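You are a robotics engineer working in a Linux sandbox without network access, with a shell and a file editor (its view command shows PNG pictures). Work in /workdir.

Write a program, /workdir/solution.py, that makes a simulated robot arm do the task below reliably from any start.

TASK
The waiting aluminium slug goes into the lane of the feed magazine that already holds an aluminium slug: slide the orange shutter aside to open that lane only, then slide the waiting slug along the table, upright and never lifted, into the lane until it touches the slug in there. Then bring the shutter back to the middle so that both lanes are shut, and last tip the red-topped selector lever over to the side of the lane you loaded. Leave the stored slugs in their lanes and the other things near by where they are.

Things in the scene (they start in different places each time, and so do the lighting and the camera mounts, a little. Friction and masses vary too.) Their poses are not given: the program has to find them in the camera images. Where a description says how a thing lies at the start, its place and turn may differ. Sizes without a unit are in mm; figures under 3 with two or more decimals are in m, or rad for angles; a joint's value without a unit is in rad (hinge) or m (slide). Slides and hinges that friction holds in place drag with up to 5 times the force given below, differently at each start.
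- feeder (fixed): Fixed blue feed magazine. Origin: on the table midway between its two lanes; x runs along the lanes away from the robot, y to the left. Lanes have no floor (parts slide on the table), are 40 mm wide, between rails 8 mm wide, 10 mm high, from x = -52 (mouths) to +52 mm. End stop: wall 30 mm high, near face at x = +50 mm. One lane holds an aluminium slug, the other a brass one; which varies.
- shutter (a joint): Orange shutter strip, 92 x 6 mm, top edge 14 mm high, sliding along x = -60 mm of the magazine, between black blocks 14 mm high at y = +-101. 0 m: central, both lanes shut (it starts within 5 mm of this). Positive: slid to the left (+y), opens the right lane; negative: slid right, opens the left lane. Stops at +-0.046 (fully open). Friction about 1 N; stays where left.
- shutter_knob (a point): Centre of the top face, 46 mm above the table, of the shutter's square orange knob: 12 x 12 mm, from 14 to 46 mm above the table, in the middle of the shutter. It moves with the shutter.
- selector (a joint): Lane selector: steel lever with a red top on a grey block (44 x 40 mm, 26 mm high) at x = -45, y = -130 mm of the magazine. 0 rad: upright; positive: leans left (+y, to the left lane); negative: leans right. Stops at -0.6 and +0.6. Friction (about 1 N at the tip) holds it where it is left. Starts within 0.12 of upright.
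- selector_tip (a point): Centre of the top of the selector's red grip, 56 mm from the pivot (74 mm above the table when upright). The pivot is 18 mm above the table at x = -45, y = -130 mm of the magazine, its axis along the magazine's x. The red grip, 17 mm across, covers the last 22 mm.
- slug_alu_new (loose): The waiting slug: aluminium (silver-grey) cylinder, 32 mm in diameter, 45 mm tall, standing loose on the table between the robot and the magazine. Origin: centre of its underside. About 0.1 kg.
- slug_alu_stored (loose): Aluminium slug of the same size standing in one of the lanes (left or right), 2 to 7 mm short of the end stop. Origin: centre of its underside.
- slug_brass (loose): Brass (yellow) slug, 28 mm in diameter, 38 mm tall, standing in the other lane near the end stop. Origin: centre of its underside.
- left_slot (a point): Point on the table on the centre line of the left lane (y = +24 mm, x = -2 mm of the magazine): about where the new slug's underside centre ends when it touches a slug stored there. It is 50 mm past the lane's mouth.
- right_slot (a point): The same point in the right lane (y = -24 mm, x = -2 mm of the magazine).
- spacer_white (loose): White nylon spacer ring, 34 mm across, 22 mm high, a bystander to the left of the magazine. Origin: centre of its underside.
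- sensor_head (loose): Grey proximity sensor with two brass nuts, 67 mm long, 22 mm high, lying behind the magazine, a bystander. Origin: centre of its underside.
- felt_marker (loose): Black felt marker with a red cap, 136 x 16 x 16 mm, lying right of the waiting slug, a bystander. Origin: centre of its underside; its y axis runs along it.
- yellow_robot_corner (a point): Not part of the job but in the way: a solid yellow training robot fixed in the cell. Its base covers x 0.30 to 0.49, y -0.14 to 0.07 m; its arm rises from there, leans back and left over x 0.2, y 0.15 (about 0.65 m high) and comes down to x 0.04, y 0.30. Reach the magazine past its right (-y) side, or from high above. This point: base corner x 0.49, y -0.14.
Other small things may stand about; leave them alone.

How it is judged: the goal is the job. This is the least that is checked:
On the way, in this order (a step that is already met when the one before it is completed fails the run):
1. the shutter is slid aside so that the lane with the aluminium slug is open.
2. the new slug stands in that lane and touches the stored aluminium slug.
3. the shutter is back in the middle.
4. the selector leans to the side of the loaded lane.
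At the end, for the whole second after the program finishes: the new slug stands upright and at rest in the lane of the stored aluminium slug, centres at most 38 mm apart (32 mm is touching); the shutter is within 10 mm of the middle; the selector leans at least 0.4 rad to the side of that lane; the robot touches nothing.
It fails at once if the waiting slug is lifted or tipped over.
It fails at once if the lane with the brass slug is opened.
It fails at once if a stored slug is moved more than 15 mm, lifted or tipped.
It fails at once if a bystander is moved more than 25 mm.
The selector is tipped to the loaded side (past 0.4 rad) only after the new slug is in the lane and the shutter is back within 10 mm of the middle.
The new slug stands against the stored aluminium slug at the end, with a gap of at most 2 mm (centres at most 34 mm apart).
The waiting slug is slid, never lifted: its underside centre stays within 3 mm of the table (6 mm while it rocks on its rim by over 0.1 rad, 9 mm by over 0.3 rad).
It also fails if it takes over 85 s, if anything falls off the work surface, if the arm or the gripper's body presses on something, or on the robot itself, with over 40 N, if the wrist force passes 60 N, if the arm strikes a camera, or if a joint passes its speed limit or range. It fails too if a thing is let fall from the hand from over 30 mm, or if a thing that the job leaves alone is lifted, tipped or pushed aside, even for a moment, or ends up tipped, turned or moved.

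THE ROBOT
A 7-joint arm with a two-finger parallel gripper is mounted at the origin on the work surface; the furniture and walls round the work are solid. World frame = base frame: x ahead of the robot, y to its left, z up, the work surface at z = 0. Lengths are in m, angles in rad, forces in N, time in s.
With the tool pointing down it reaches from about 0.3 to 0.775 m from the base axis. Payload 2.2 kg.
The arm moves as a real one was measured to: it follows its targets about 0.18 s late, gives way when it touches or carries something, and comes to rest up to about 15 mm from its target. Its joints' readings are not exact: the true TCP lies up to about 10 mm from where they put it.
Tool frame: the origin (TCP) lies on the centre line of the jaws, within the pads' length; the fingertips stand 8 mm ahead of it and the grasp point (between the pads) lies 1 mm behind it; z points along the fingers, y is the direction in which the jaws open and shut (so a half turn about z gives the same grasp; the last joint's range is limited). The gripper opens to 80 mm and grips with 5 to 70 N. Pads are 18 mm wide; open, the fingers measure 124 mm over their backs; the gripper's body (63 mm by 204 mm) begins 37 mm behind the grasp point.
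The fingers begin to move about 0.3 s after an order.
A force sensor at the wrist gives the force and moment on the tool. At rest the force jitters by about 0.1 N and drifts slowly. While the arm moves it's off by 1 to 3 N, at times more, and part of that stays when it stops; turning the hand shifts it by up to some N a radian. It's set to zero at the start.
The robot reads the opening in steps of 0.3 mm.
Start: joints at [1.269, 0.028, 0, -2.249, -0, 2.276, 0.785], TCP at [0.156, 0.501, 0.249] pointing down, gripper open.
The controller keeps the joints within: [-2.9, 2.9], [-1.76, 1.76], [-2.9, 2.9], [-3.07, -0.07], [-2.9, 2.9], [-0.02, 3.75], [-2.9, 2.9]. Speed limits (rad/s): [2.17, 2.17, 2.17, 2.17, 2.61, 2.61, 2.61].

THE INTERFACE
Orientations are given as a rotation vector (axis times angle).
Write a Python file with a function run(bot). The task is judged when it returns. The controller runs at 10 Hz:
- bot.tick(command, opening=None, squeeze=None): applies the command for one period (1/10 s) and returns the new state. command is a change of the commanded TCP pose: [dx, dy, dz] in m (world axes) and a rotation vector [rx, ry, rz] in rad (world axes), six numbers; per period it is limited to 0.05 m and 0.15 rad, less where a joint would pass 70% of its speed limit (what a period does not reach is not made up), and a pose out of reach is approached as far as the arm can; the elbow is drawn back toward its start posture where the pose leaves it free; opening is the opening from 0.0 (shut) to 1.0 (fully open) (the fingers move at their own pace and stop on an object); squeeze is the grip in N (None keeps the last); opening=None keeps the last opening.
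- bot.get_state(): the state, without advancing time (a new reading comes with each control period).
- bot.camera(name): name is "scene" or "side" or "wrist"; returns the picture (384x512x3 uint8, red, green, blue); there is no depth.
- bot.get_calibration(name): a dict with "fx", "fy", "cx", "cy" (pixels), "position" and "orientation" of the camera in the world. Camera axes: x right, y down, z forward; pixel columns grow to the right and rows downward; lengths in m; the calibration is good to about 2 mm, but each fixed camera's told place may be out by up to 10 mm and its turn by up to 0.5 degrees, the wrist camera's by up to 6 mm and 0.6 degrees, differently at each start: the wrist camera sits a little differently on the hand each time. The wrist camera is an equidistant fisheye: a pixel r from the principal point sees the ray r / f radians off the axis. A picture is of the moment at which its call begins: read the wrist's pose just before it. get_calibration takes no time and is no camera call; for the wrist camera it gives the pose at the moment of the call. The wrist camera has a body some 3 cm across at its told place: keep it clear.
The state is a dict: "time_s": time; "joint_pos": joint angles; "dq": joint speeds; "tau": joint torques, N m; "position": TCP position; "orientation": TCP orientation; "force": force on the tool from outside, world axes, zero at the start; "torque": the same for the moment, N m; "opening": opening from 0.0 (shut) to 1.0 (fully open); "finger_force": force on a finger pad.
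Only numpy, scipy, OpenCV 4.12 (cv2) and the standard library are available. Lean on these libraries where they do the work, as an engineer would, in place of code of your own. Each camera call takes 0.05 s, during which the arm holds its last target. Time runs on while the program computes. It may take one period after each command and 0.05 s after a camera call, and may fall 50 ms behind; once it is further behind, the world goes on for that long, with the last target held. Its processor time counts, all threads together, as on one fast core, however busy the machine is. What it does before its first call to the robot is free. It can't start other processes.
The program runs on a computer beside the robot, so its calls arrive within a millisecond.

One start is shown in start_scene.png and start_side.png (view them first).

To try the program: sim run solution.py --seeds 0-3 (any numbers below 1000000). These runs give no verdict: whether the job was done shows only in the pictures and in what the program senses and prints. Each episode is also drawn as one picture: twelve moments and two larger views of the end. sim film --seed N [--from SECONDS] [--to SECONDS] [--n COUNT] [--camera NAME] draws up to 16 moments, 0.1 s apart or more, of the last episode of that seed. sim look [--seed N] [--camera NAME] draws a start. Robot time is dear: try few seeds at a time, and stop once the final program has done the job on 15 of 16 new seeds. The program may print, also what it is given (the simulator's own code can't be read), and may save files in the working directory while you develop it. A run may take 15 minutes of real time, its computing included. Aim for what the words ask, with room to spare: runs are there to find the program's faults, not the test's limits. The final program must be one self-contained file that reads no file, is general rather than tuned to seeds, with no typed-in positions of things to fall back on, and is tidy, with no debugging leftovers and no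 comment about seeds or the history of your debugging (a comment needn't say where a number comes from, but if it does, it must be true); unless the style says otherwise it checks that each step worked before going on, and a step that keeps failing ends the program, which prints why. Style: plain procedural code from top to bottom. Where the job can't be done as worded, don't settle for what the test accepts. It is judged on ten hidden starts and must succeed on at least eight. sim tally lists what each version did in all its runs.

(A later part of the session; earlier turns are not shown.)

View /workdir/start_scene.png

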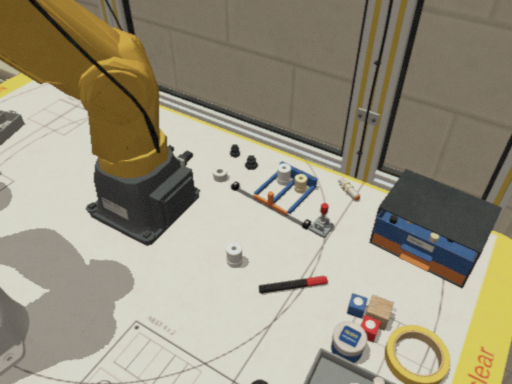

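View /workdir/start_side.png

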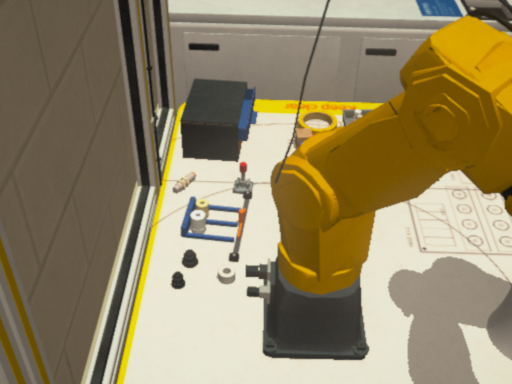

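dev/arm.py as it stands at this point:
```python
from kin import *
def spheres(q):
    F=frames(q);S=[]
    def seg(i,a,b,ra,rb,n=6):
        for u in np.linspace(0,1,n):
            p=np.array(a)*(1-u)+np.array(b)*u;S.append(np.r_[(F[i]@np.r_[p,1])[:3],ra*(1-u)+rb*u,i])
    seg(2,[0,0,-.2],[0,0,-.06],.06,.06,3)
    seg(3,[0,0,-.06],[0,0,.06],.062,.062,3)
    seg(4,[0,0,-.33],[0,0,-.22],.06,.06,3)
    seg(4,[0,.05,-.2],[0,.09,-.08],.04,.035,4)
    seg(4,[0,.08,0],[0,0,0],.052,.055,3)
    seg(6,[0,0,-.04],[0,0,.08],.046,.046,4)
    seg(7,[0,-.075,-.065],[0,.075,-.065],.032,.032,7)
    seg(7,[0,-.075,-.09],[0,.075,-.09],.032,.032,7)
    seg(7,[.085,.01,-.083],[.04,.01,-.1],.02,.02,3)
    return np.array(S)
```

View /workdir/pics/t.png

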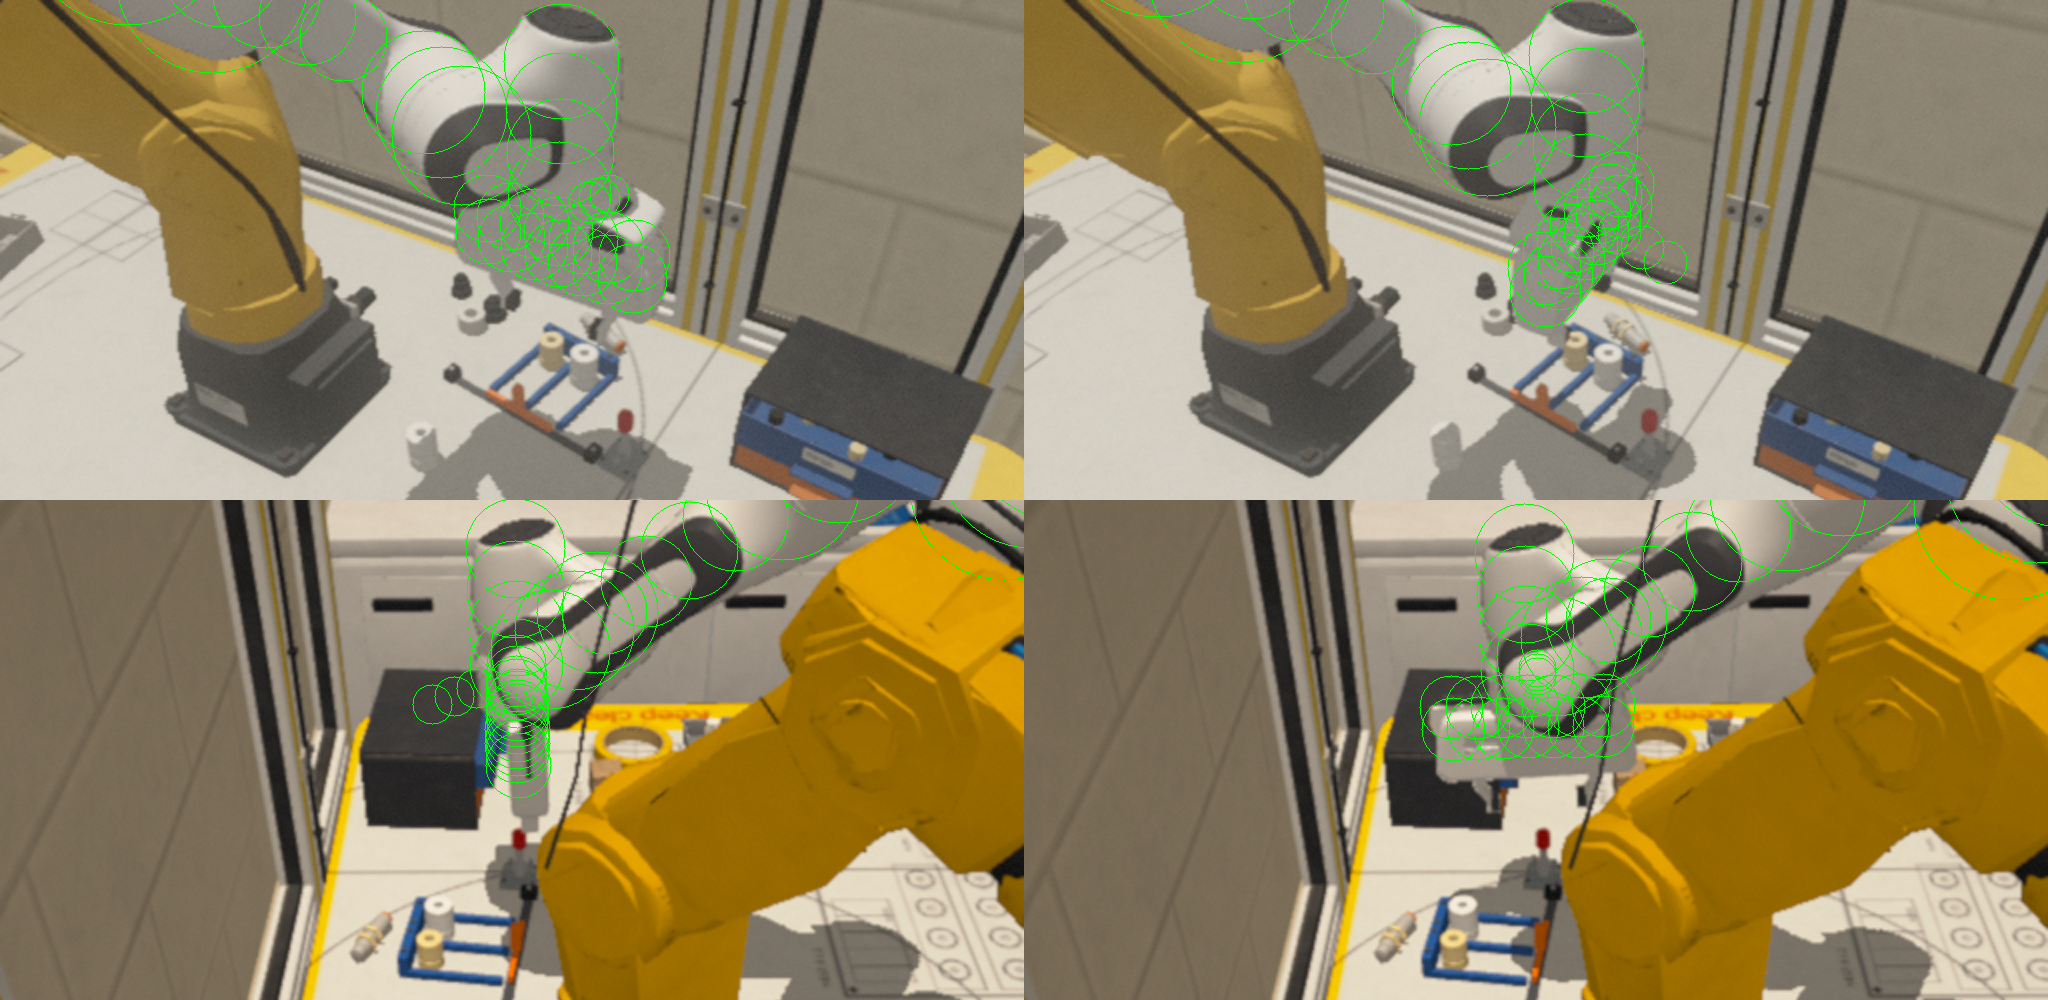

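```bash
cd /workdir; cat > dev/clear.py <<'E'
import sys;sys.path.insert(0,'dev')
from arm import *
from scipy.spatial import cKDTree
from scipy.optimize import least_squares
V=np.load('data/yellow.npy');V=V[V[:,0]>.25];T=cKDTree(V)
def hand(yaw,lean):  # lean>0: hand's body leans to tool -x
    return Rot.from_euler('z',yaw,degrees=True)*Rot.from_euler('y',-lean,degrees=True)*Rot.from_rotvec([np.pi,0,0])
def ik(p,R,q3=-.1):
    def f(q):
        F=frames(q)[-1];return np.r_[F[:3,3]-p,(Rot.from_matrix(F[:3,:3])*R.inv()).as_rotvec()*.3,(q[2]-q3)*.1]
    yaw=np.arctan2(*R.as_matrix()[[1,0],0])
    return least_squares(f,[-.5,.5,0,-2,0,2.5,.785-.5-yaw]).x
def clr(q):
    S=spheres(q);d=T.query(S[:,:3])[0]-S[:,3]
    lo=np.array([.30,-.14,0]);hi=np.array([.49,.07,.42])
    b=np.linalg.norm(np.maximum(0,np.maximum(lo-S[:,:3],S[:,:3]-hi)),axis=1)-S[:,3]
    return round(d.min()*1e3),round(b.min()*1e3)
if __name__=='__main__':
  for p in [(.40,-.20,.033),(.36,-.25,.033),(.45,-.2,.033),(.48,-.175,.038),(.48,-.235,.038),(.54,-.19,.038)]:
    print(p,[(l,clr(ik(p,hand(90,l)))) for l in (0,15,25,35,45)],ik(p,hand(90,30)).round(2))
  for p in [(.51,-.2,.033),(.51,-.255,.033),(.56,-.22,.033),(.6,-.2,.033),(.55,-.25,.033)]:
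    print(p)
    for y in (-20,0,20): print('   yaw',y,[(l,clr(ik(p,hand(y,l)))) for l in (-35,-20,0,20,35)])
E
python3 dev/clear.py
```

```text
(0.4, -0.2, 0.033) [(0, (-50, -54)), (15, (-16, -51)), (25, (23, -21)), (35, (35, 7)), (45, (53, 29))] [-0.48  0.46 -0.1  -2.3   0.68  2.32 -1.94]
(0.36, -0.25, 0.033) [(0, (-29, -52)), (15, (21, -11)), (25, (52, 24)), (35, (66, 47)), (45, (85, 70))] [-0.61  0.46 -0.1  -2.3   0.59  2.3  -2.  ]
(0.45, -0.2, 0.033) [(0, (-49, -54)), (15, (-4, -52)), (25, (10, -25)), (35, (27, 2)), (45, (39, 24))] [-0.43  0.53 -0.1  -2.16  0.68  2.28 -1.87]
(0.48, -0.175, 0.038) [(0, (-50, -55)), (15, (-15, -53)), (25, (-5, -38)), (35, (11, -15)), (45, (22, 4))] [-0.37  0.55 -0.1  -2.12  0.7   2.27 -1.81]
(0.48, -0.235, 0.038) [(0, (-30, -52)), (15, (8, -33)), (25, (23, 1)), (35, (34, 22)), (45, (41, 39))] [-0.47  0.61 -0.1  -2.    0.63  2.2  -1.83]
(0.54, -0.19, 0.038) [(0, (-34, -54)), (15, (-17, -38)), (25, (-5, -38)), (35, (0, -13)), (45, (7, 8))] [-0.36  0.67 -0.1  -1.89  0.67  2.19 -1.73]
(0.51, -0.2, 0.033)
   yaw -20 [(-35, (-37, -49)), (-20, (-17, -38)), (0, (-34, -54)), (20, (-25, -52)), (35, (-48, -60))]
   yaw 0 [(-35, (-51, -56)), (-20, (-23, -38)), (0, (-34, -54)), (20, (-50, -55)), (35, (-19, -52))]
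   yaw 20 [(-35, (-54, -52)), (-20, (-34, -44)), (0, (-34, -54)), (20, (-35, -55)), (35, (-19, -35))]
(0.51, -0.255, 0.033)
   yaw -20 [(-35, (-20, -30)), (-20, (-6, -40)), (0, (-5, -51)), (20, (-4, -35)), (35, (-33, -52))]
   yaw 0 [(-35, (-35, -40)), (-20, (-11, -40)), (0, (-5, -51)), (20, (-20, -48)), (35, (33, 8))]
   yaw 20 [(-35, (-41, -58)), (-20, (-12, -40)), (0, (-5, -51)), (20, (-7, -41)), (35, (8, -26))]
(0.56, -0.22, 0.033)
   yaw -20 [(-35, (-43, -43)), (-20, (-35, -47)), (0, (-17, -45)), (20, (-54, -60)), (35, (-49, -59))]
   yaw 0 [(-35, (-56, -60)), (-20, (-41, -51)), (0, (-17, -45)), (20, (-43, -57)), (35, (23, -13))]
   yaw 20 [(-35, (-60, -60)), (-20, (-43, -49)), (0, (-17, -45)), (20, (-26, -50)), (35, (-16, -48))]
(0.6, -0.2, 0.033)
   yaw -20 [(-35, (-55, -62)), (-20, (-54, -60)), (0, (-38, -52)), (20, (-45, -60)), (35, (-51, -60))]
   yaw 0 [(-35, (-60, -62)), (-20, (-59, -60)), (0, (-38, -52)), (20, (-42, -60)), (35, (6, -18))]
   yaw 20 [(-35, (-59, -60)), (-20, (-59, -60)), (0, (-38, -52)), (20, (-35, -58)), (35, (-33, -56))]
(0.55, -0.25, 0.033)
   yaw -20 [(-35, (-37, -44)), (-20, (-22, -40)), (0, (-7, -40)), (20, (-39, -60)), (35, (-44, -52))]
   yaw 0 [(-35, (-46, -43)), (-20, (-29, -40)), (0, (-7, -40)), (20, (-24, -56)), (35, (40, 4))]
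   yaw 20 [(-35, (-56, -60)), (-20, (-31, -48)), (0, (-7, -40)), (20, (-10, -50)), (35, (0, -38))]
```

```bash
cd /workdir; cat > dev/map.py <<'E'
from clear import *
def path_ik(p,psi,leans,q3=-.1):
    q=None;out=[]
    for l in np.arange(0,max(leans)+1,5):
        R=hand(psi,l)
        def f(q):
            F=frames(q)[-1];return np.r_[F[:3,3]-p,(Rot.from_matrix(F[:3,:3])*R.inv()).as_rotvec()*.3,(q[2]-q3)*.1]
        q=least_squares(f,[-.5,.5,0,-2,0,2.5,.285-np.radians(psi)] if q is None else q).x
        if l in leans: out.append(q)
    return out
if __name__=='__main__':
  for p in [(.40,-.20,.035),(.46,-.2,.035),(.54,-.2,.035),(.62,-.2,.035),(.54,-.255,.035),(.54,-.3,.035)]:
    print(p)
    for psi in (0,15,30,45,60,75,90):
        print('  ',psi,' '.join('%4d/%4d q5 %.1f q6 %.1f |'%(*clr(q),q[4],q[5]) for q in path_ik(p,psi,(20,30,40,50))))
E
cd /workdir; PYTHONPATH=dev python3 dev/map.py
python3 - <<'E'
import pickle,numpy as np
log,P=pickle.load(open('data/sweep.pkl','rb'))
for p,r,s in log[100::4]: print(round(s['time_s'],1),s['joint_pos'].round(3),((s['position']-p)*1e3).round(1),s['force'].round(1))
E
```

```text
(0.4, -0.2, 0.035)
   0  -45/ -55 q5 1.8 q6 3.0 |  -22/ -41 q5 2.2 q6 2.9 |  -17/ -32 q5 2.4 q6 2.6 |  -14/ -32 q5 2.5 q6 2.4 |
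   15  -30/ -55 q5 1.6 q6 2.9 |   -4/ -32 q5 1.9 q6 2.8 |    2/ -32 q5 2.0 q6 2.6 |    6/ -32 q5 2.1 q6 2.4 |
   30  -16/ -44 q5 1.4 q6 2.8 |   15/ -21 q5 1.6 q6 2.7 |   22/ -16 q5 1.7 q6 2.5 |   29/ -12 q5 1.8 q6 2.3 |
   45   -8/ -36 q5 1.2 q6 2.7 |   26/ -11 q5 1.3 q6 2.6 |   39/   3 q5 1.4 q6 2.4 |   52/  10 q5 1.5 q6 2.2 |
   60   -1/ -36 q5 1.0 q6 2.7 |   29/  -6 q5 1.1 q6 2.5 |   43/  10 q5 1.1 q6 2.3 |   61/  32 q5 1.2 q6 2.1 |
   75    5/ -36 q5 0.8 q6 2.6 |   30/  -3 q5 0.9 q6 2.4 |   44/  15 q5 0.9 q6 2.2 |   63/  38 q5 0.9 q6 2.0 |
   90    5/ -38 q5 0.6 q6 2.5 |   29/  -3 q5 0.7 q6 2.3 |   43/  18 q5 0.7 q6 2.1 |   60/  41 q5 0.7 q6 1.9 |
(0.46, -0.2, 0.035)
   0  -45/ -55 q5 1.6 q6 3.0 |  -24/ -54 q5 2.1 q6 2.9 |  -22/ -32 q5 2.4 q6 2.7 |  -22/ -33 q5 2.5 q6 2.5 |
   15  -38/ -55 q5 1.4 q6 2.9 |  -20/ -41 q5 1.8 q6 2.8 |   -9/ -32 q5 2.0 q6 2.6 |   -6/ -32 q5 2.1 q6 2.4 |
   30  -25/ -46 q5 1.2 q6 2.8 |   -2/ -25 q5 1.5 q6 2.7 |    9/ -24 q5 1.7 q6 2.5 |   13/ -13 q5 1.8 q6 2.3 |
   45   -8/ -38 q5 1.1 q6 2.7 |    5/ -23 q5 1.3 q6 2.6 |   20/ -14 q5 1.4 q6 2.4 |   35/   4 q5 1.5 q6 2.2 |
   60   -1/ -38 q5 0.9 q6 2.6 |   11/ -18 q5 1.1 q6 2.5 |   27/  -3 q5 1.1 q6 2.3 |   47/  19 q5 1.2 q6 2.1 |
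   75    2/ -38 q5 0.7 q6 2.5 |   15/ -12 q5 0.9 q6 2.4 |   33/   7 q5 0.9 q6 2.2 |   47/  31 q5 1.0 q6 2.0 |
   90    2/ -38 q5 0.6 q6 2.5 |   16/  -8 q5 0.7 q6 2.3 |   33/  12 q5 0.7 q6 2.1 |   39/  33 q5 0.8 q6 1.9 |
(0.54, -0.2, 0.035)
   0  -53/ -55 q5 1.2 q6 3.0 |  -47/ -55 q5 1.9 q6 3.0 |  -32/ -44 q5 2.3 q6 2.8 |  -19/ -44 q5 2.5 q6 2.6 |
   15  -42/ -55 q5 1.1 q6 2.9 |  -35/ -51 q5 1.6 q6 2.8 |  -22/ -40 q5 2.0 q6 2.7 |   -6/ -45 q5 2.1 q6 2.5 |
   30  -30/ -52 q5 1.0 q6 2.8 |  -22/ -40 q5 1.4 q6 2.7 |   -8/ -41 q5 1.6 q6 2.6 |    9/ -30 q5 1.8 q6 2.4 |
   45  -21/ -39 q5 0.9 q6 2.7 |  -10/ -39 q5 1.2 q6 2.6 |    6/ -29 q5 1.4 q6 2.4 |   18/  -9 q5 1.5 q6 2.3 |
   60  -13/ -38 q5 0.8 q6 2.6 |    1/ -32 q5 1.0 q6 2.4 |   11/ -14 q5 1.1 q6 2.3 |   21/  10 q5 1.2 q6 2.1 |
   75   -8/ -38 q5 0.7 q6 2.5 |    2/ -23 q5 0.8 q6 2.3 |   10/  -1 q5 0.9 q6 2.1 |   20/  17 q5 1.0 q6 2.0 |
   90   -6/ -38 q5 0.6 q6 2.4 |   -1/ -18 q5 0.7 q6 2.2 |    6/   6 q5 0.7 q6 2.0 |   10/   1 q5 0.8 q6 1.8 |
(0.62, -0.2, 0.035)
   0  -47/ -60 q5 0.8 q6 2.9 |  -53/ -60 q5 1.5 q6 3.0 |  -51/ -60 q5 2.1 q6 2.9 |  -41/ -60 q5 2.5 q6 2.7 |
   15  -45/ -60 q5 0.9 q6 2.8 |  -46/ -60 q5 1.4 q6 2.8 |  -42/ -60 q5 1.8 q6 2.7 |  -31/ -60 q5 2.1 q6 2.6 |
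   30  -42/ -59 q5 0.8 q6 2.7 |  -39/ -59 q5 1.2 q6 2.7 |  -30/ -60 q5 1.5 q6 2.6 |  -21/ -43 q5 1.7 q6 2.4 |
   45  -37/ -57 q5 0.8 q6 2.6 |  -31/ -58 q5 1.1 q6 2.5 |  -22/ -40 q5 1.3 q6 2.4 |  -11/ -19 q5 1.5 q6 2.3 |
   60  -34/ -57 q5 0.7 q6 2.5 |  -26/ -41 q5 0.9 q6 2.4 |  -16/ -20 q5 1.1 q6 2.2 |   -5/  -8 q5 1.2 q6 2.1 |
   75  -34/ -50 q5 0.6 q6 2.4 |  -25/ -28 q5 0.8 q6 2.2 |  -13/ -14 q5 0.9 q6 2.1 |  -16/ -27 q5 1.0 q6 1.9 |
   90  -35/ -45 q5 0.5 q6 2.2 |  -25/ -24 q5 0.6 q6 2.1 |  -27/ -32 q5 0.7 q6 1.9 |  -32/ -60 q5 0.8 q6 1.7 |
(0.54, -0.255, 0.035)
   0  -21/ -53 q5 1.1 q6 2.9 |  -19/ -48 q5 1.7 q6 2.9 |   -6/ -42 q5 2.1 q6 2.8 |    7/ -31 q5 2.4 q6 2.6 |
   15  -11/ -48 q5 1.0 q6 2.8 |   -6/ -43 q5 1.5 q6 2.8 |    6/ -30 q5 1.8 q6 2.6 |   19/ -14 q5 2.0 q6 2.5 |
   30   -1/ -38 q5 0.9 q6 2.7 |    7/ -27 q5 1.3 q6 2.6 |   17/ -11 q5 1.5 q6 2.5 |   29/   9 q5 1.7 q6 2.3 |
   45    6/ -26 q5 0.8 q6 2.6 |   14/ -11 q5 1.1 q6 2.5 |   25/   9 q5 1.3 q6 2.4 |   36/  28 q5 1.4 q6 2.2 |
   60    9/ -15 q5 0.7 q6 2.5 |   18/   4 q5 0.9 q6 2.4 |   28/  25 q5 1.0 q6 2.2 |   40/  29 q5 1.1 q6 2.0 |
   75    9/  -8 q5 0.6 q6 2.4 |   18/  14 q5 0.7 q6 2.2 |   28/  25 q5 0.8 q6 2.1 |   29/   5 q5 0.9 q6 1.9 |
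   90    7/  -8 q5 0.5 q6 2.3 |   15/  19 q5 0.6 q6 2.1 |   19/   4 q5 0.7 q6 1.9 |   13/ -23 q5 0.7 q6 1.7 |
(0.54, -0.3, 0.035)
   0   -2/ -37 q5 1.0 q6 2.9 |   -3/ -35 q5 1.6 q6 2.9 |    8/ -19 q5 2.0 q6 2.8 |   21/  -3 q5 2.2 q6 2.6 |
   15    6/ -22 q5 1.0 q6 2.8 |   10/ -16 q5 1.4 q6 2.7 |   20/   0 q5 1.7 q6 2.6 |   33/  17 q5 1.9 q6 2.4 |
   30   14/  -8 q5 0.9 q6 2.7 |   21/   4 q5 1.2 q6 2.6 |   31/  21 q5 1.4 q6 2.5 |   44/  35 q5 1.6 q6 2.3 |
   45   19/   5 q5 0.8 q6 2.6 |   28/  21 q5 1.0 q6 2.4 |   40/  36 q5 1.2 q6 2.3 |   52/  33 q5 1.3 q6 2.2 |
   60   21/  15 q5 0.7 q6 2.4 |   32/  33 q5 0.8 q6 2.3 |   44/  27 q5 1.0 q6 2.1 |   45/  12 q5 1.1 q6 2.0 |
   75   22/  23 q5 0.6 q6 2.3 |   32/  24 q5 0.7 q6 2.2 |   34/   7 q5 0.8 q6 2.0 |   34/ -14 q5 0.9 q6 1.8 |
   90   20/  25 q5 0.5 q6 2.2 |   24/   9 q5 0.6 q6 2.0 |   20/ -16 q5 0.6 q6 1.8 |   24/ -43 q5 0.7 q6 1.6 |
11.0 [-0.449 -0.566 -0.135 -1.56  -0.167  1.496  0.901] [-1.6 -0.2 -0.4] [ 0.5 -0.8  0.1]
11.4 [-0.494 -0.542 -0.125 -1.576 -0.137  1.496  0.896] [-14.3  15.1  25.6] [-0.  -0.8  0.4]
11.8 [-0.548 -0.452 -0.125 -1.653 -0.102  1.542  0.865] [-17.5  22.3  36.8] [-0.4 -0.7  1. ]
12.2 [-0.592 -0.296 -0.131 -1.696 -0.069  1.596  0.83 ] [-17.5  23.2  35.7] [ 0.5 -1.7  1.3]
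12.6 [-0.624 -0.123 -0.133 -1.691 -0.041  1.631  0.799] [-15.5  19.7  17.3] [0.6 0.1 0.2]
13.0 [-0.642 -0.005 -0.133 -1.639 -0.025  1.633  0.782] [-6.   6.1 -3.7] [ 0.7 -1.5 -0.3]
13.4 [-0.657  0.005 -0.121 -1.624 -0.024  1.633  0.78 ] [-3.5  3.  -2.4] [ 0.2 -0.8  0. ]
13.9 [-0.674  0.005 -0.103 -1.624 -0.024  1.633  0.78 ] [-3.7  3.   0.3] [ 0.1 -0.7 -0. ]
14.3 [-0.683  0.019 -0.091 -1.647 -0.023  1.663  0.78 ] [-3.9  0.9 33.6] [ 0.4 -0.7  1. ]
14.8 [-0.691  0.048 -0.077 -1.794 -0.022  1.833  0.78 ] [-1.5 -2.6 38.6] [ 0.3 -1.1  0.5]
15.2 [-0.696  0.096 -0.065 -1.925 -0.02   2.01   0.78 ] [-1.3 -1.9 24.9] [-0.3 -0.1 -0.2]
15.6 [-0.702  0.126 -0.057 -1.97  -0.019  2.085  0.78 ] [-0.3 -1.2  2.8] [ 0.2 -1.  -0.3]
15.9 [-0.708  0.126 -0.051 -1.971 -0.019  2.086  0.78 ] [-0.2 -1.5  2.8] [ 0.4 -0.7  0.1]
16.5 [-0.713  0.126 -0.045 -1.971 -0.019  2.086  0.78 ] [-2.2 -3.1  5.2] [ 0.3 -0.9  0.1]
16.9 [-0.713  0.132 -0.02  -1.98  -0.019  2.105  0.684] [-7.3 -5.2 13.9] [ 1.  -0.8  0.4]
17.3 [-0.713  0.166  0.02  -1.989 -0.019  2.147  0.454] [-7.9 -5.7 13.4] [-0.5 -0.4  0. ]
17.7 [-0.712  0.199  0.053 -1.99  -0.019  2.181  0.243] [-3.9 -2.8  8.8] [-0.3 -0.5  0. ]
18.1 [-0.707  0.209  0.057 -1.99  -0.019  2.191  0.174] [-0.2  0.1  4.6] [ 0.4 -0.6  0.1]
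18.5 [-0.706  0.209  0.057 -1.99  -0.019  2.191  0.17 ] [0.2 0.5 4.6] [ 0.4 -0.6  0.2]
19.1 [-0.704  0.21   0.057 -1.99  -0.019  2.193  0.17 ] [-1.7 -1.5 11.2] [ 0.3 -0.8  0.4]
19.4 [-0.686  0.238  0.057 -2.    -0.019  2.231  0.17 ] [-4.5 -4.5 17.5] [-0.  -0.   0.4]
19.9 [-0.661  0.286  0.057 -2.01  -0.019  2.289  0.175] [-4.4 -4.7 15.7] [ 0.1 -0.8 -0.4]
20.2 [-0.641  0.326  0.057 -2.012 -0.019  2.329  0.195] [-0.5 -1.   7.3] [ 0.4 -0.4 -0.1]
20.6 [-0.634  0.332  0.052 -2.012 -0.019  2.335  0.197] [ 0.4 -0.3  4.2] [ 0.6 -0.5  0.2]
21.1 [-0.629  0.332  0.047 -2.012 -0.019  2.335  0.197] [ 0.3 -0.5  4.2] [ 0.5 -0.4  0.2]
21.6 [-0.62   0.332  0.037 -2.012 -0.019  2.335  0.235] [-1.3 -0.9  4.1] [ 0.6 -0.2  0.1]
22.0 [-0.591  0.332  0.009 -2.012 -0.016  2.335  0.433] [-4.5 -0.6  4. ] [ 0.2 -0.1  0.6]
22.4 [-0.548  0.332 -0.032 -2.012  0.004  2.335  0.745] [-7.9  1.3  3.9] [ 0.1 -0.3  0. ]
22.8 [-0.505  0.336 -0.073 -2.008  0.025  2.336  1.103] [-10.3   2.9   3.3] [-0.  -0.8 -0.2]
23.2 [-0.471  0.347 -0.105 -1.996  0.041  2.336  1.435] [-9.5  2.8  2.9] [-0.7 -0.7  0.2]
23.6 [-0.456  0.354 -0.117 -1.986  0.048  2.336  1.664] [-8.1  2.6  2.5] [ 0.3 -1.   0.1]
24.0 [-0.456  0.356 -0.117 -1.983  0.048  2.336  1.732] [-7.3  2.4  2.5] [-0.3 -1.   0. ]
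24.4 [-0.456  0.356 -0.116 -1.983  0.048  2.336  1.739] [-6.9  3.   2.5] [-0.1 -1.1  0. ]
```

```bash
cd /workdir; cat > dev/lim.py <<'E'
from map import *
for p in [(.40,-.21,.035),(.54,-.2,.035),(.62,-.2,.035),(.54,-.255,.035),(.6,-.255,.035)]:
  for psi,l in ((0,0),(90,30),(60,40)):
    q=path_ik(p,psi,(l,),0)[0];S=spheres(q);d,i=T.query(S[:,:3]);d=d-S[:,3];k=d.argmin()
    print(p,psi,l,round(d[k]*1e3),k,S[k].round(3),V[i[k]].round(3))
log,P=__import__('pickle').load(open('data/sweep.pkl','rb'))
import cv2
o=[]
for (c,im),f in [(P[0]['scene'],0),(P[3]['wrist'],1),(P[4]['wrist'],1),(P[5]['wrist'],1)]:
    im=cv2.resize(im[...,::-1],None,fx=2,fy=2,interpolation=2)
    for z,col in ((.2,(255,0,0)),(.3,(0,255,0)),(.35,(0,0,255)),(.4,(255,0,255))):
        s=V[abs(V[:,2]-z)<.003];h=cv2.convexHull(s[:,:2].astype('f4'))[:,0]
        cv2.polylines(im,[(proj(c,np.c_[h,np.full(len(h),z)],f)*2).astype('i4')],True,col)
    o.append(im)
cv2.imwrite('pics/t.png',np.vstack([np.hstack(o[:2]),np.hstack(o[2:])]))
E
PYTHONPATH=dev python3 dev/lim.py
```

View /workdir/pics/t.png

```text
(0.4, -0.21, 0.035) 0 0 -50 13 [ 0.359 -0.098  0.245  0.052  4.   ] [ 0.36  -0.1    0.245]
(0.4, -0.21, 0.035) 90 30 42 34 [ 0.41  -0.178  0.149  0.02   7.   ] [ 0.39 -0.12  0.14]
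(0.4, -0.21, 0.035) 60 40 60 3 [ 0.204 -0.082  0.582  0.062  3.   ] [0.255 0.025 0.555]
(0.54, -0.2, 0.035) 0 0 -27 11 [ 0.434 -0.079  0.353  0.037  4.   ] [ 0.43  -0.075  0.345]
(0.54, -0.2, 0.035) 90 30 15 3 [ 0.262 -0.065  0.526  0.062  3.   ] [0.29  0.    0.495]
(0.54, -0.2, 0.035) 60 40 27 3 [ 0.252 -0.069  0.537  0.062  3.   ] [0.285 0.005 0.5  ]
(0.62, -0.2, 0.035) 0 0 -29 3 [ 0.279 -0.027  0.511  0.062  3.   ] [0.29  0.    0.495]
(0.62, -0.2, 0.035) 90 30 -10 3 [ 0.292 -0.066  0.478  0.062  3.   ] [ 0.305 -0.015  0.475]
(0.62, -0.2, 0.035) 60 40 0 3 [ 0.28  -0.067  0.498  0.062  3.   ] [ 0.305 -0.015  0.475]
(0.54, -0.255, 0.035) 0 0 5 11 [ 0.441 -0.123  0.35   0.037  4.   ] [ 0.425 -0.09   0.33 ]
(0.54, -0.255, 0.035) 90 30 32 3 [ 0.265 -0.093  0.51   0.062  3.   ] [ 0.305 -0.01   0.49 ]
(0.54, -0.255, 0.035) 60 40 45 3 [ 0.254 -0.098  0.522  0.062  3.   ] [ 0.295 -0.005  0.49 ]
(0.6, -0.255, 0.035) 0 0 -7 3 [ 0.276 -0.052  0.511  0.062  3.   ] [ 0.295 -0.005  0.49 ]
(0.6, -0.255, 0.035) 90 30 4 3 [ 0.287 -0.093  0.471  0.062  3.   ] [ 0.335 -0.06   0.44 ]
(0.6, -0.255, 0.035) 60 40 25 3 [ 0.275 -0.096  0.492  0.062  3.   ] [ 0.335 -0.06   0.44 ]
Traceback (most recent call last):
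  File "/workdir/dev/lim.py", line 7, in <module>
    import cv2
ModuleNotFoundError: No module named 'cv2'
```

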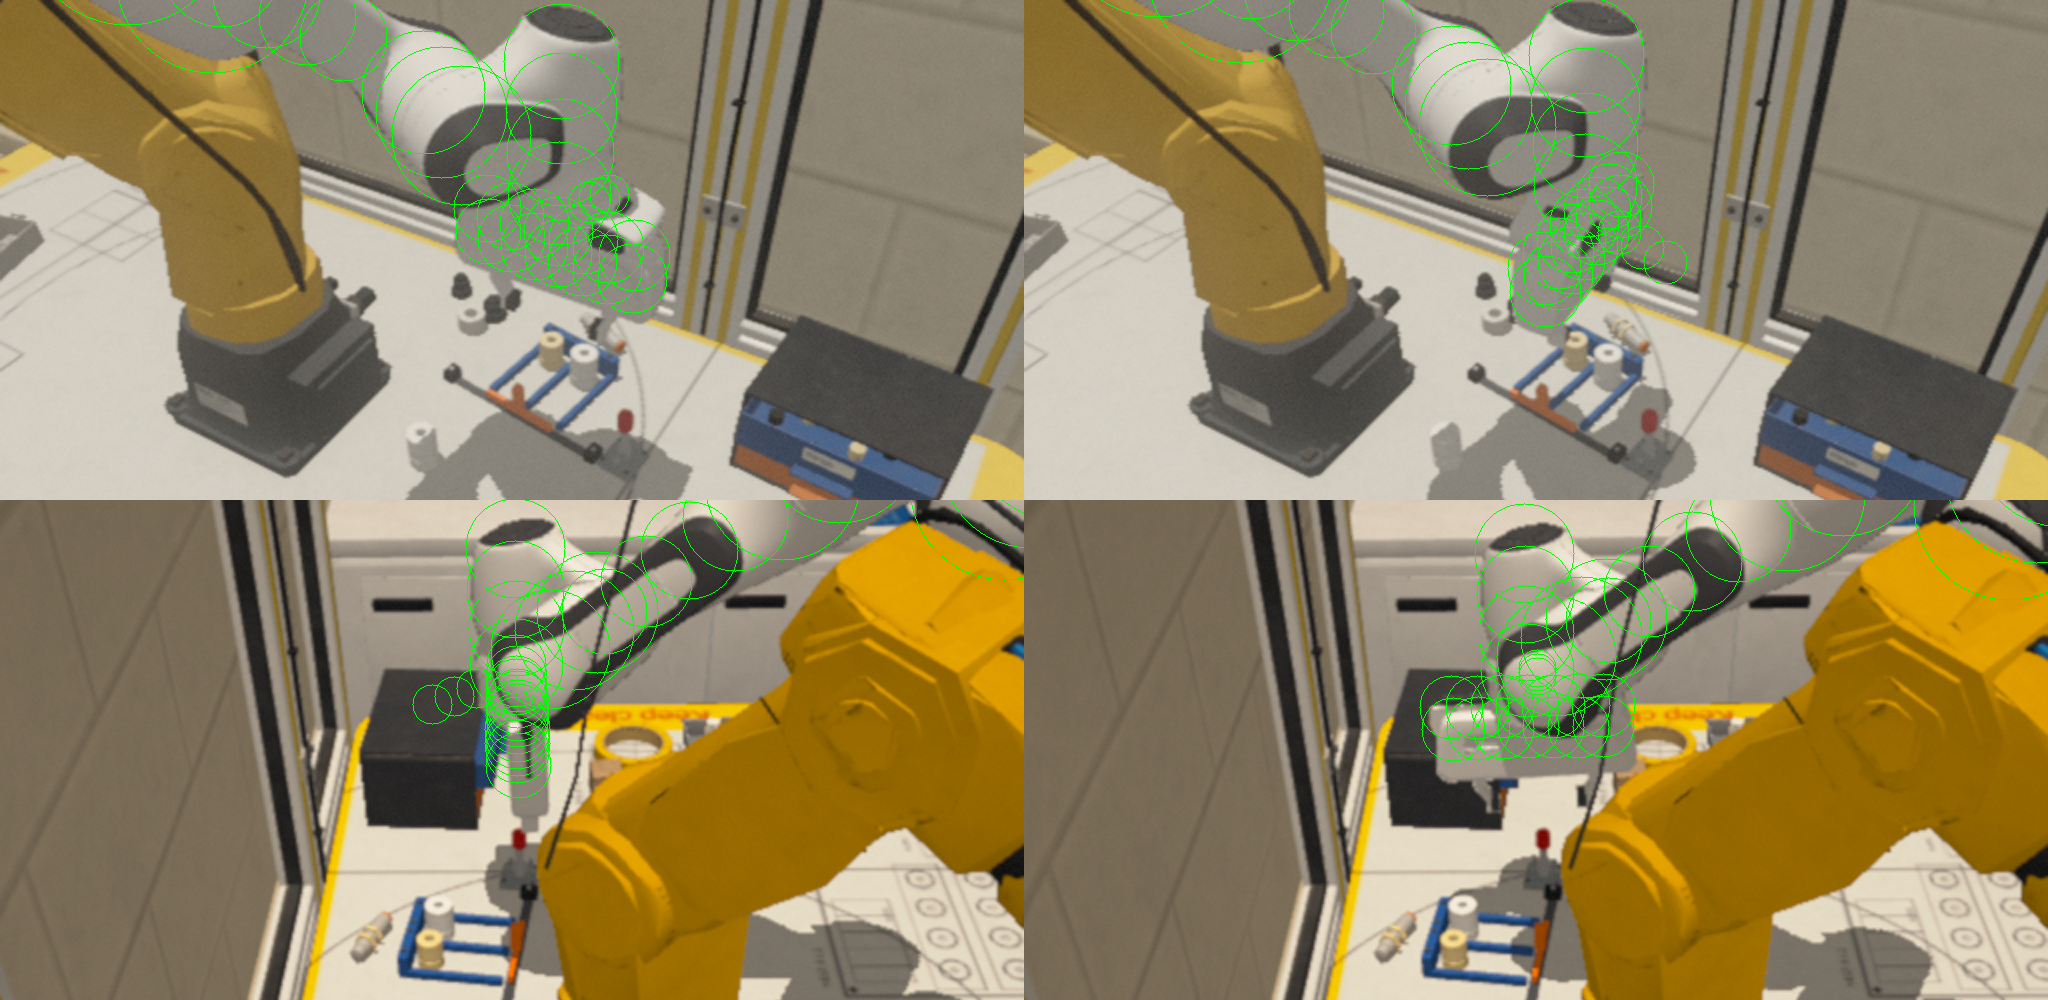

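```bash
cd /workdir; python3 dev/lim.py >/dev/null
```

View /workdir/pics/t.png

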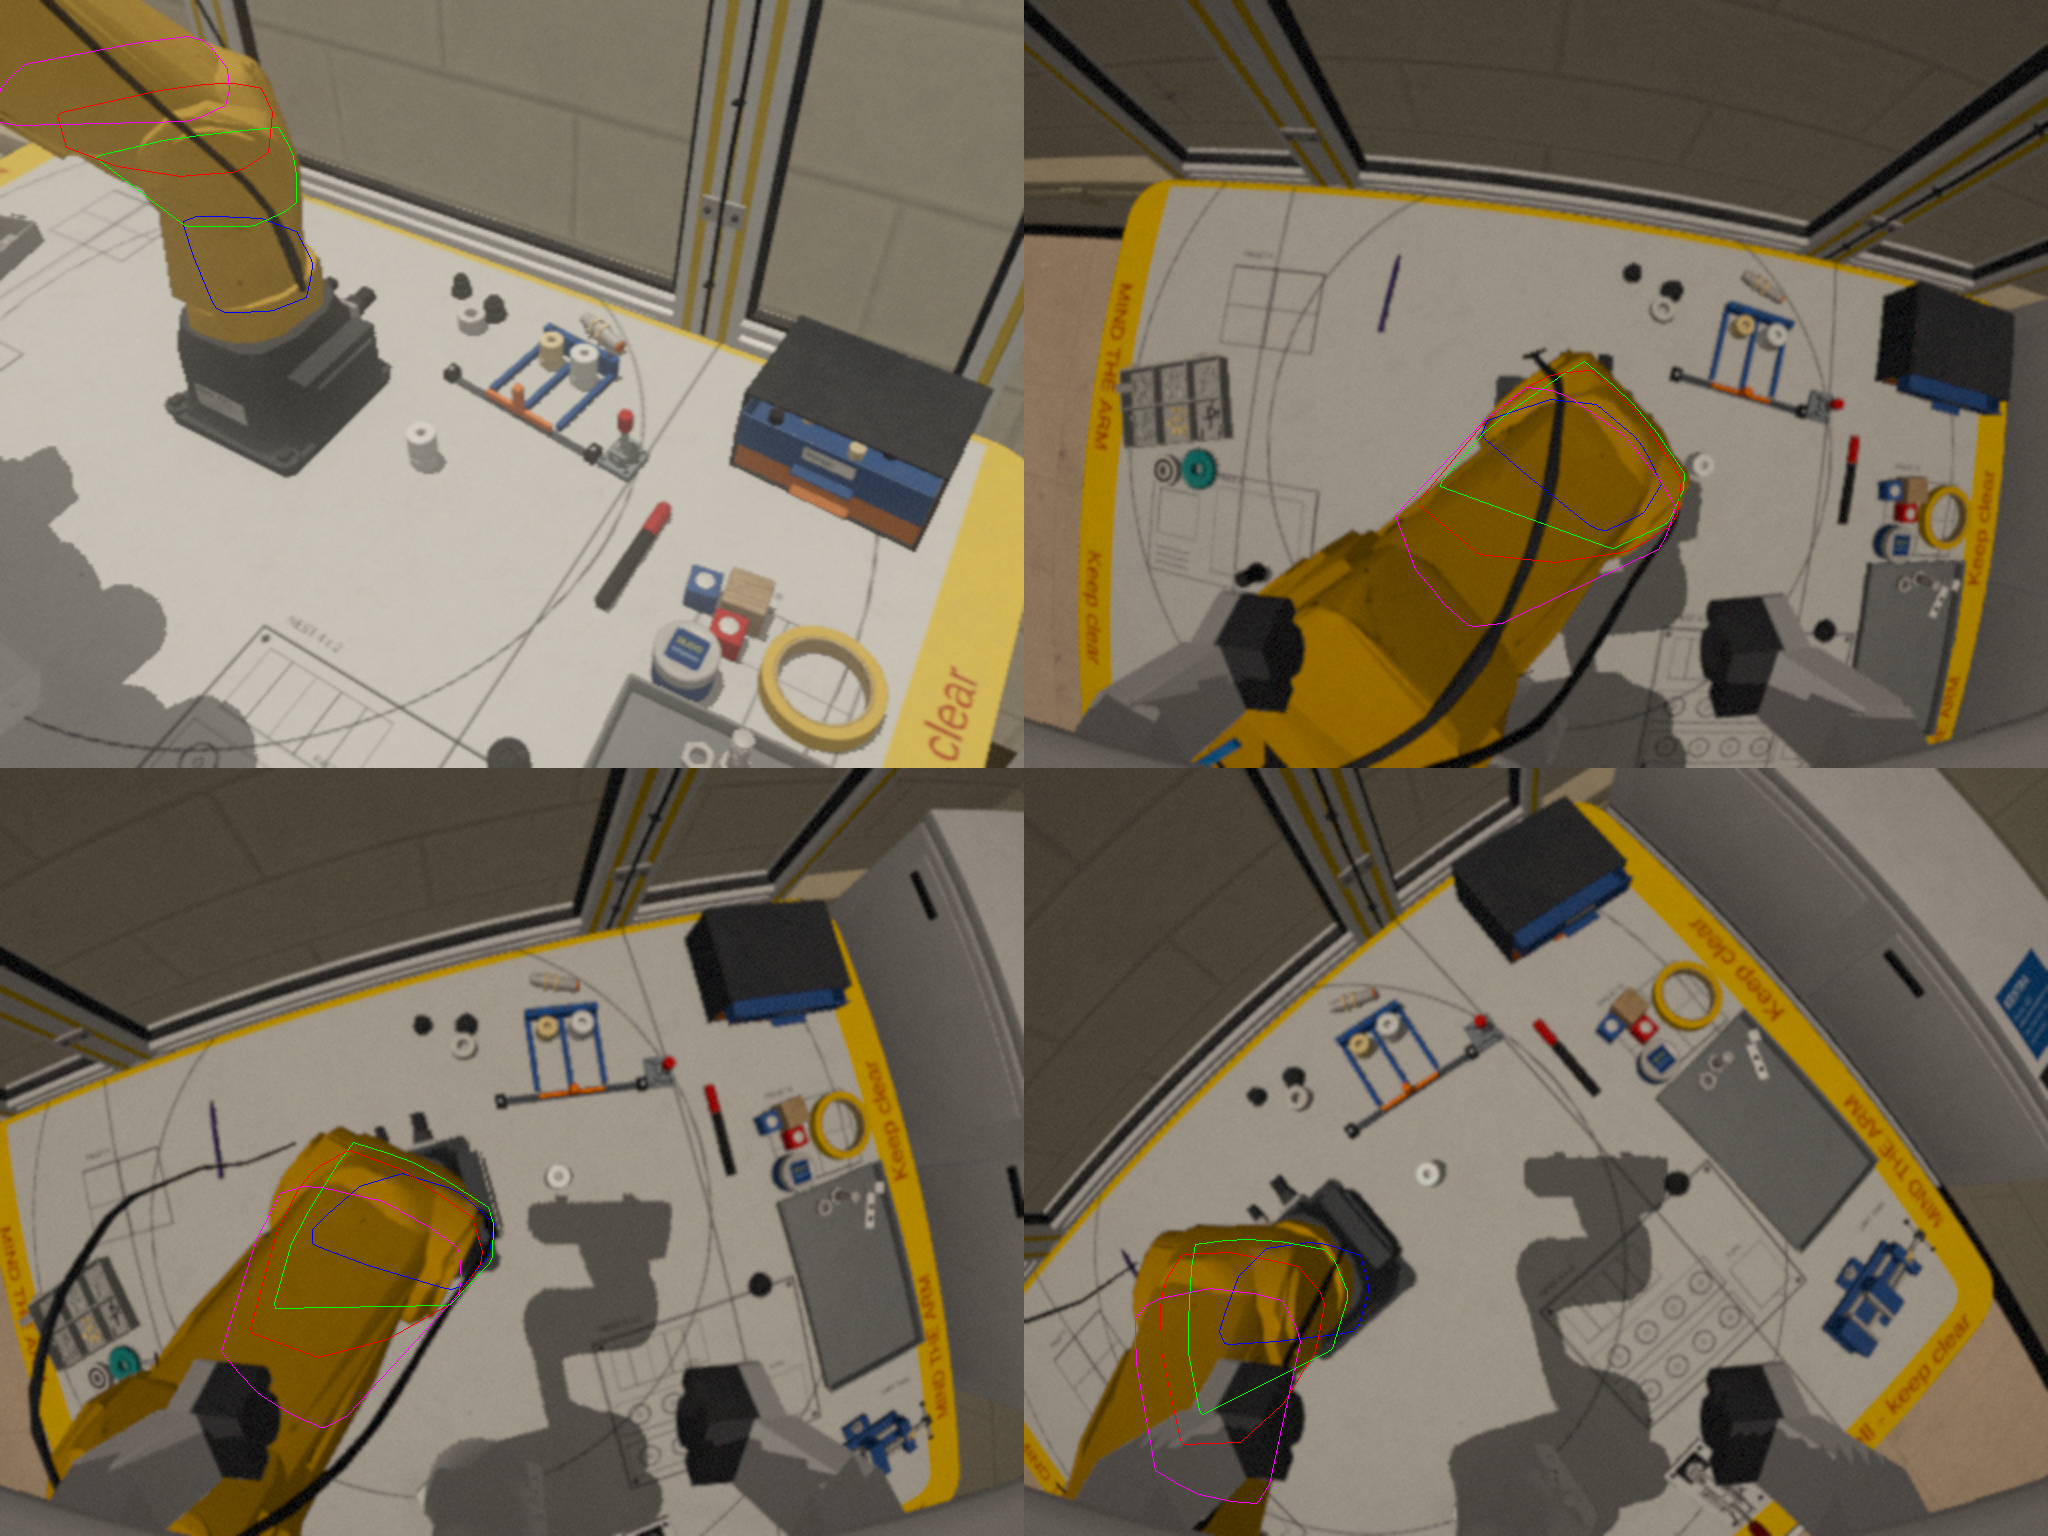

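```bash
cd /workdir; python3 - <<'E'
import pickle,numpy as np
log,P=pickle.load(open('data/sweep.pkl','rb'))
print(np.array([s['tau'][0] for p,r,s in log]).round(1))
print(np.array([s['tau'][2] for p,r,s in log[-90:]]).round(1))
E
cp probe.py dev/probe_sweep.py
```

```text
[ 0.   0.   0.  -0.   0.1  0.   0.   0.   0.1  0.   0.1  0.1  0.1  0.1
  0.1  0.1  0.1  0.1  0.1  0.1  0.1  0.1  0.1  0.1  0.1  0.1  0.1  0.1
  0.1  0.1  0.1  0.1  0.1  0.1  0.1 -0.3 -1.4 -1.5 -1.1 -0.7 -0.3  0.1
  0.4  0.4 -0.1 -0.4 -0.5 -0.6 -0.9 -1.4 -1.5 -1.3 -0.8 -0.3  0.1  0.5
  0.5  0.  -0.4 -0.6 -0.6 -1.  -1.5 -1.5 -1.3 -0.8 -0.3  0.1  0.4  0.4
  0.  -0.4 -0.7 -0.7 -1.  -1.6 -1.6 -1.4 -0.9 -0.3  0.1  0.4  0.4  0.
 -0.5 -0.7 -0.7 -1.  -1.7 -1.8 -1.5 -0.9 -0.4  0.1  0.5  0.5  0.1 -0.5
 -0.7 -0.7 -0.7 -0.8 -0.7 -0.7 -0.7 -0.7 -0.7 -0.8 -0.8 -0.8 -0.9 -0.9
 -0.9 -0.9 -0.9 -0.9 -1.  -1.  -1.  -1.  -1.  -1.  -1.  -1.  -1.1 -1.1
 -1.1 -1.1 -1.1 -1.  -1.  -1.  -1.  -1.1 -1.1 -1.1 -1.1 -1.1 -1.2 -1.1
 -1.2 -1.2 -1.2 -1.2 -1.2 -1.1 -1.1 -1.1 -1.1 -1.1 -1.1 -1.  -0.7 -0.7
 -0.7 -0.7 -0.5 -0.4 -0.3 -0.2 -0.   0.1  0.2  0.2  0.2  0.1  0.1  0.3
  0.4  0.5  0.5  0.5  0.4  0.5  0.5  0.6  0.7  0.7  0.7  0.6  0.5  0.5
  0.4  0.5  0.4  0.3  0.3  0.2  0.2  0.1  0.3  0.4  0.5  0.5  0.4  0.4
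  0.4  0.4  0.5  0.6  0.6  0.6  0.6  0.6  0.6  0.6  0.6  0.6  0.6  0.6
  0.6  0.6  0.6  0.6  0.5  0.5  0.5  0.5  0.5  0.4  0.4  0.3  0.3  0.
 -0.1 -0.3 -0.5 -0.7 -1.1 -1.3]
[ 0.2  0.2  0.1  0.2  0.2  0.3  0.3  0.2  0.3  0.3  0.2  0.4  0.6  0.7
  0.5  0.5  0.5  0.5  0.4  0.4  0.4  0.5  0.4  0.5  0.5  0.5  0.5  0.5
  0.5  0.3  0.2  0.  -0.1 -0.3 -0.3 -0.3 -0.2 -0.3 -0.3 -0.3 -0.2 -0.2
 -0.2 -0.1 -0.1 -0.1 -0.3 -0.3 -0.4 -0.5 -0.3 -0.2 -0.2 -0.2 -0.3 -0.3
 -0.3 -0.4 -0.3 -0.3 -0.3 -0.3 -0.4 -0.4 -0.6 -0.6 -0.7 -0.8 -0.9 -1.
 -1.1 -1.2 -1.3 -1.4 -1.5 -1.6 -1.7 -1.7 -1.8 -1.9 -1.9 -1.7 -1.4 -1.2
 -0.9 -0.7 -0.5 -0.4 -0.5 -0.6]
```

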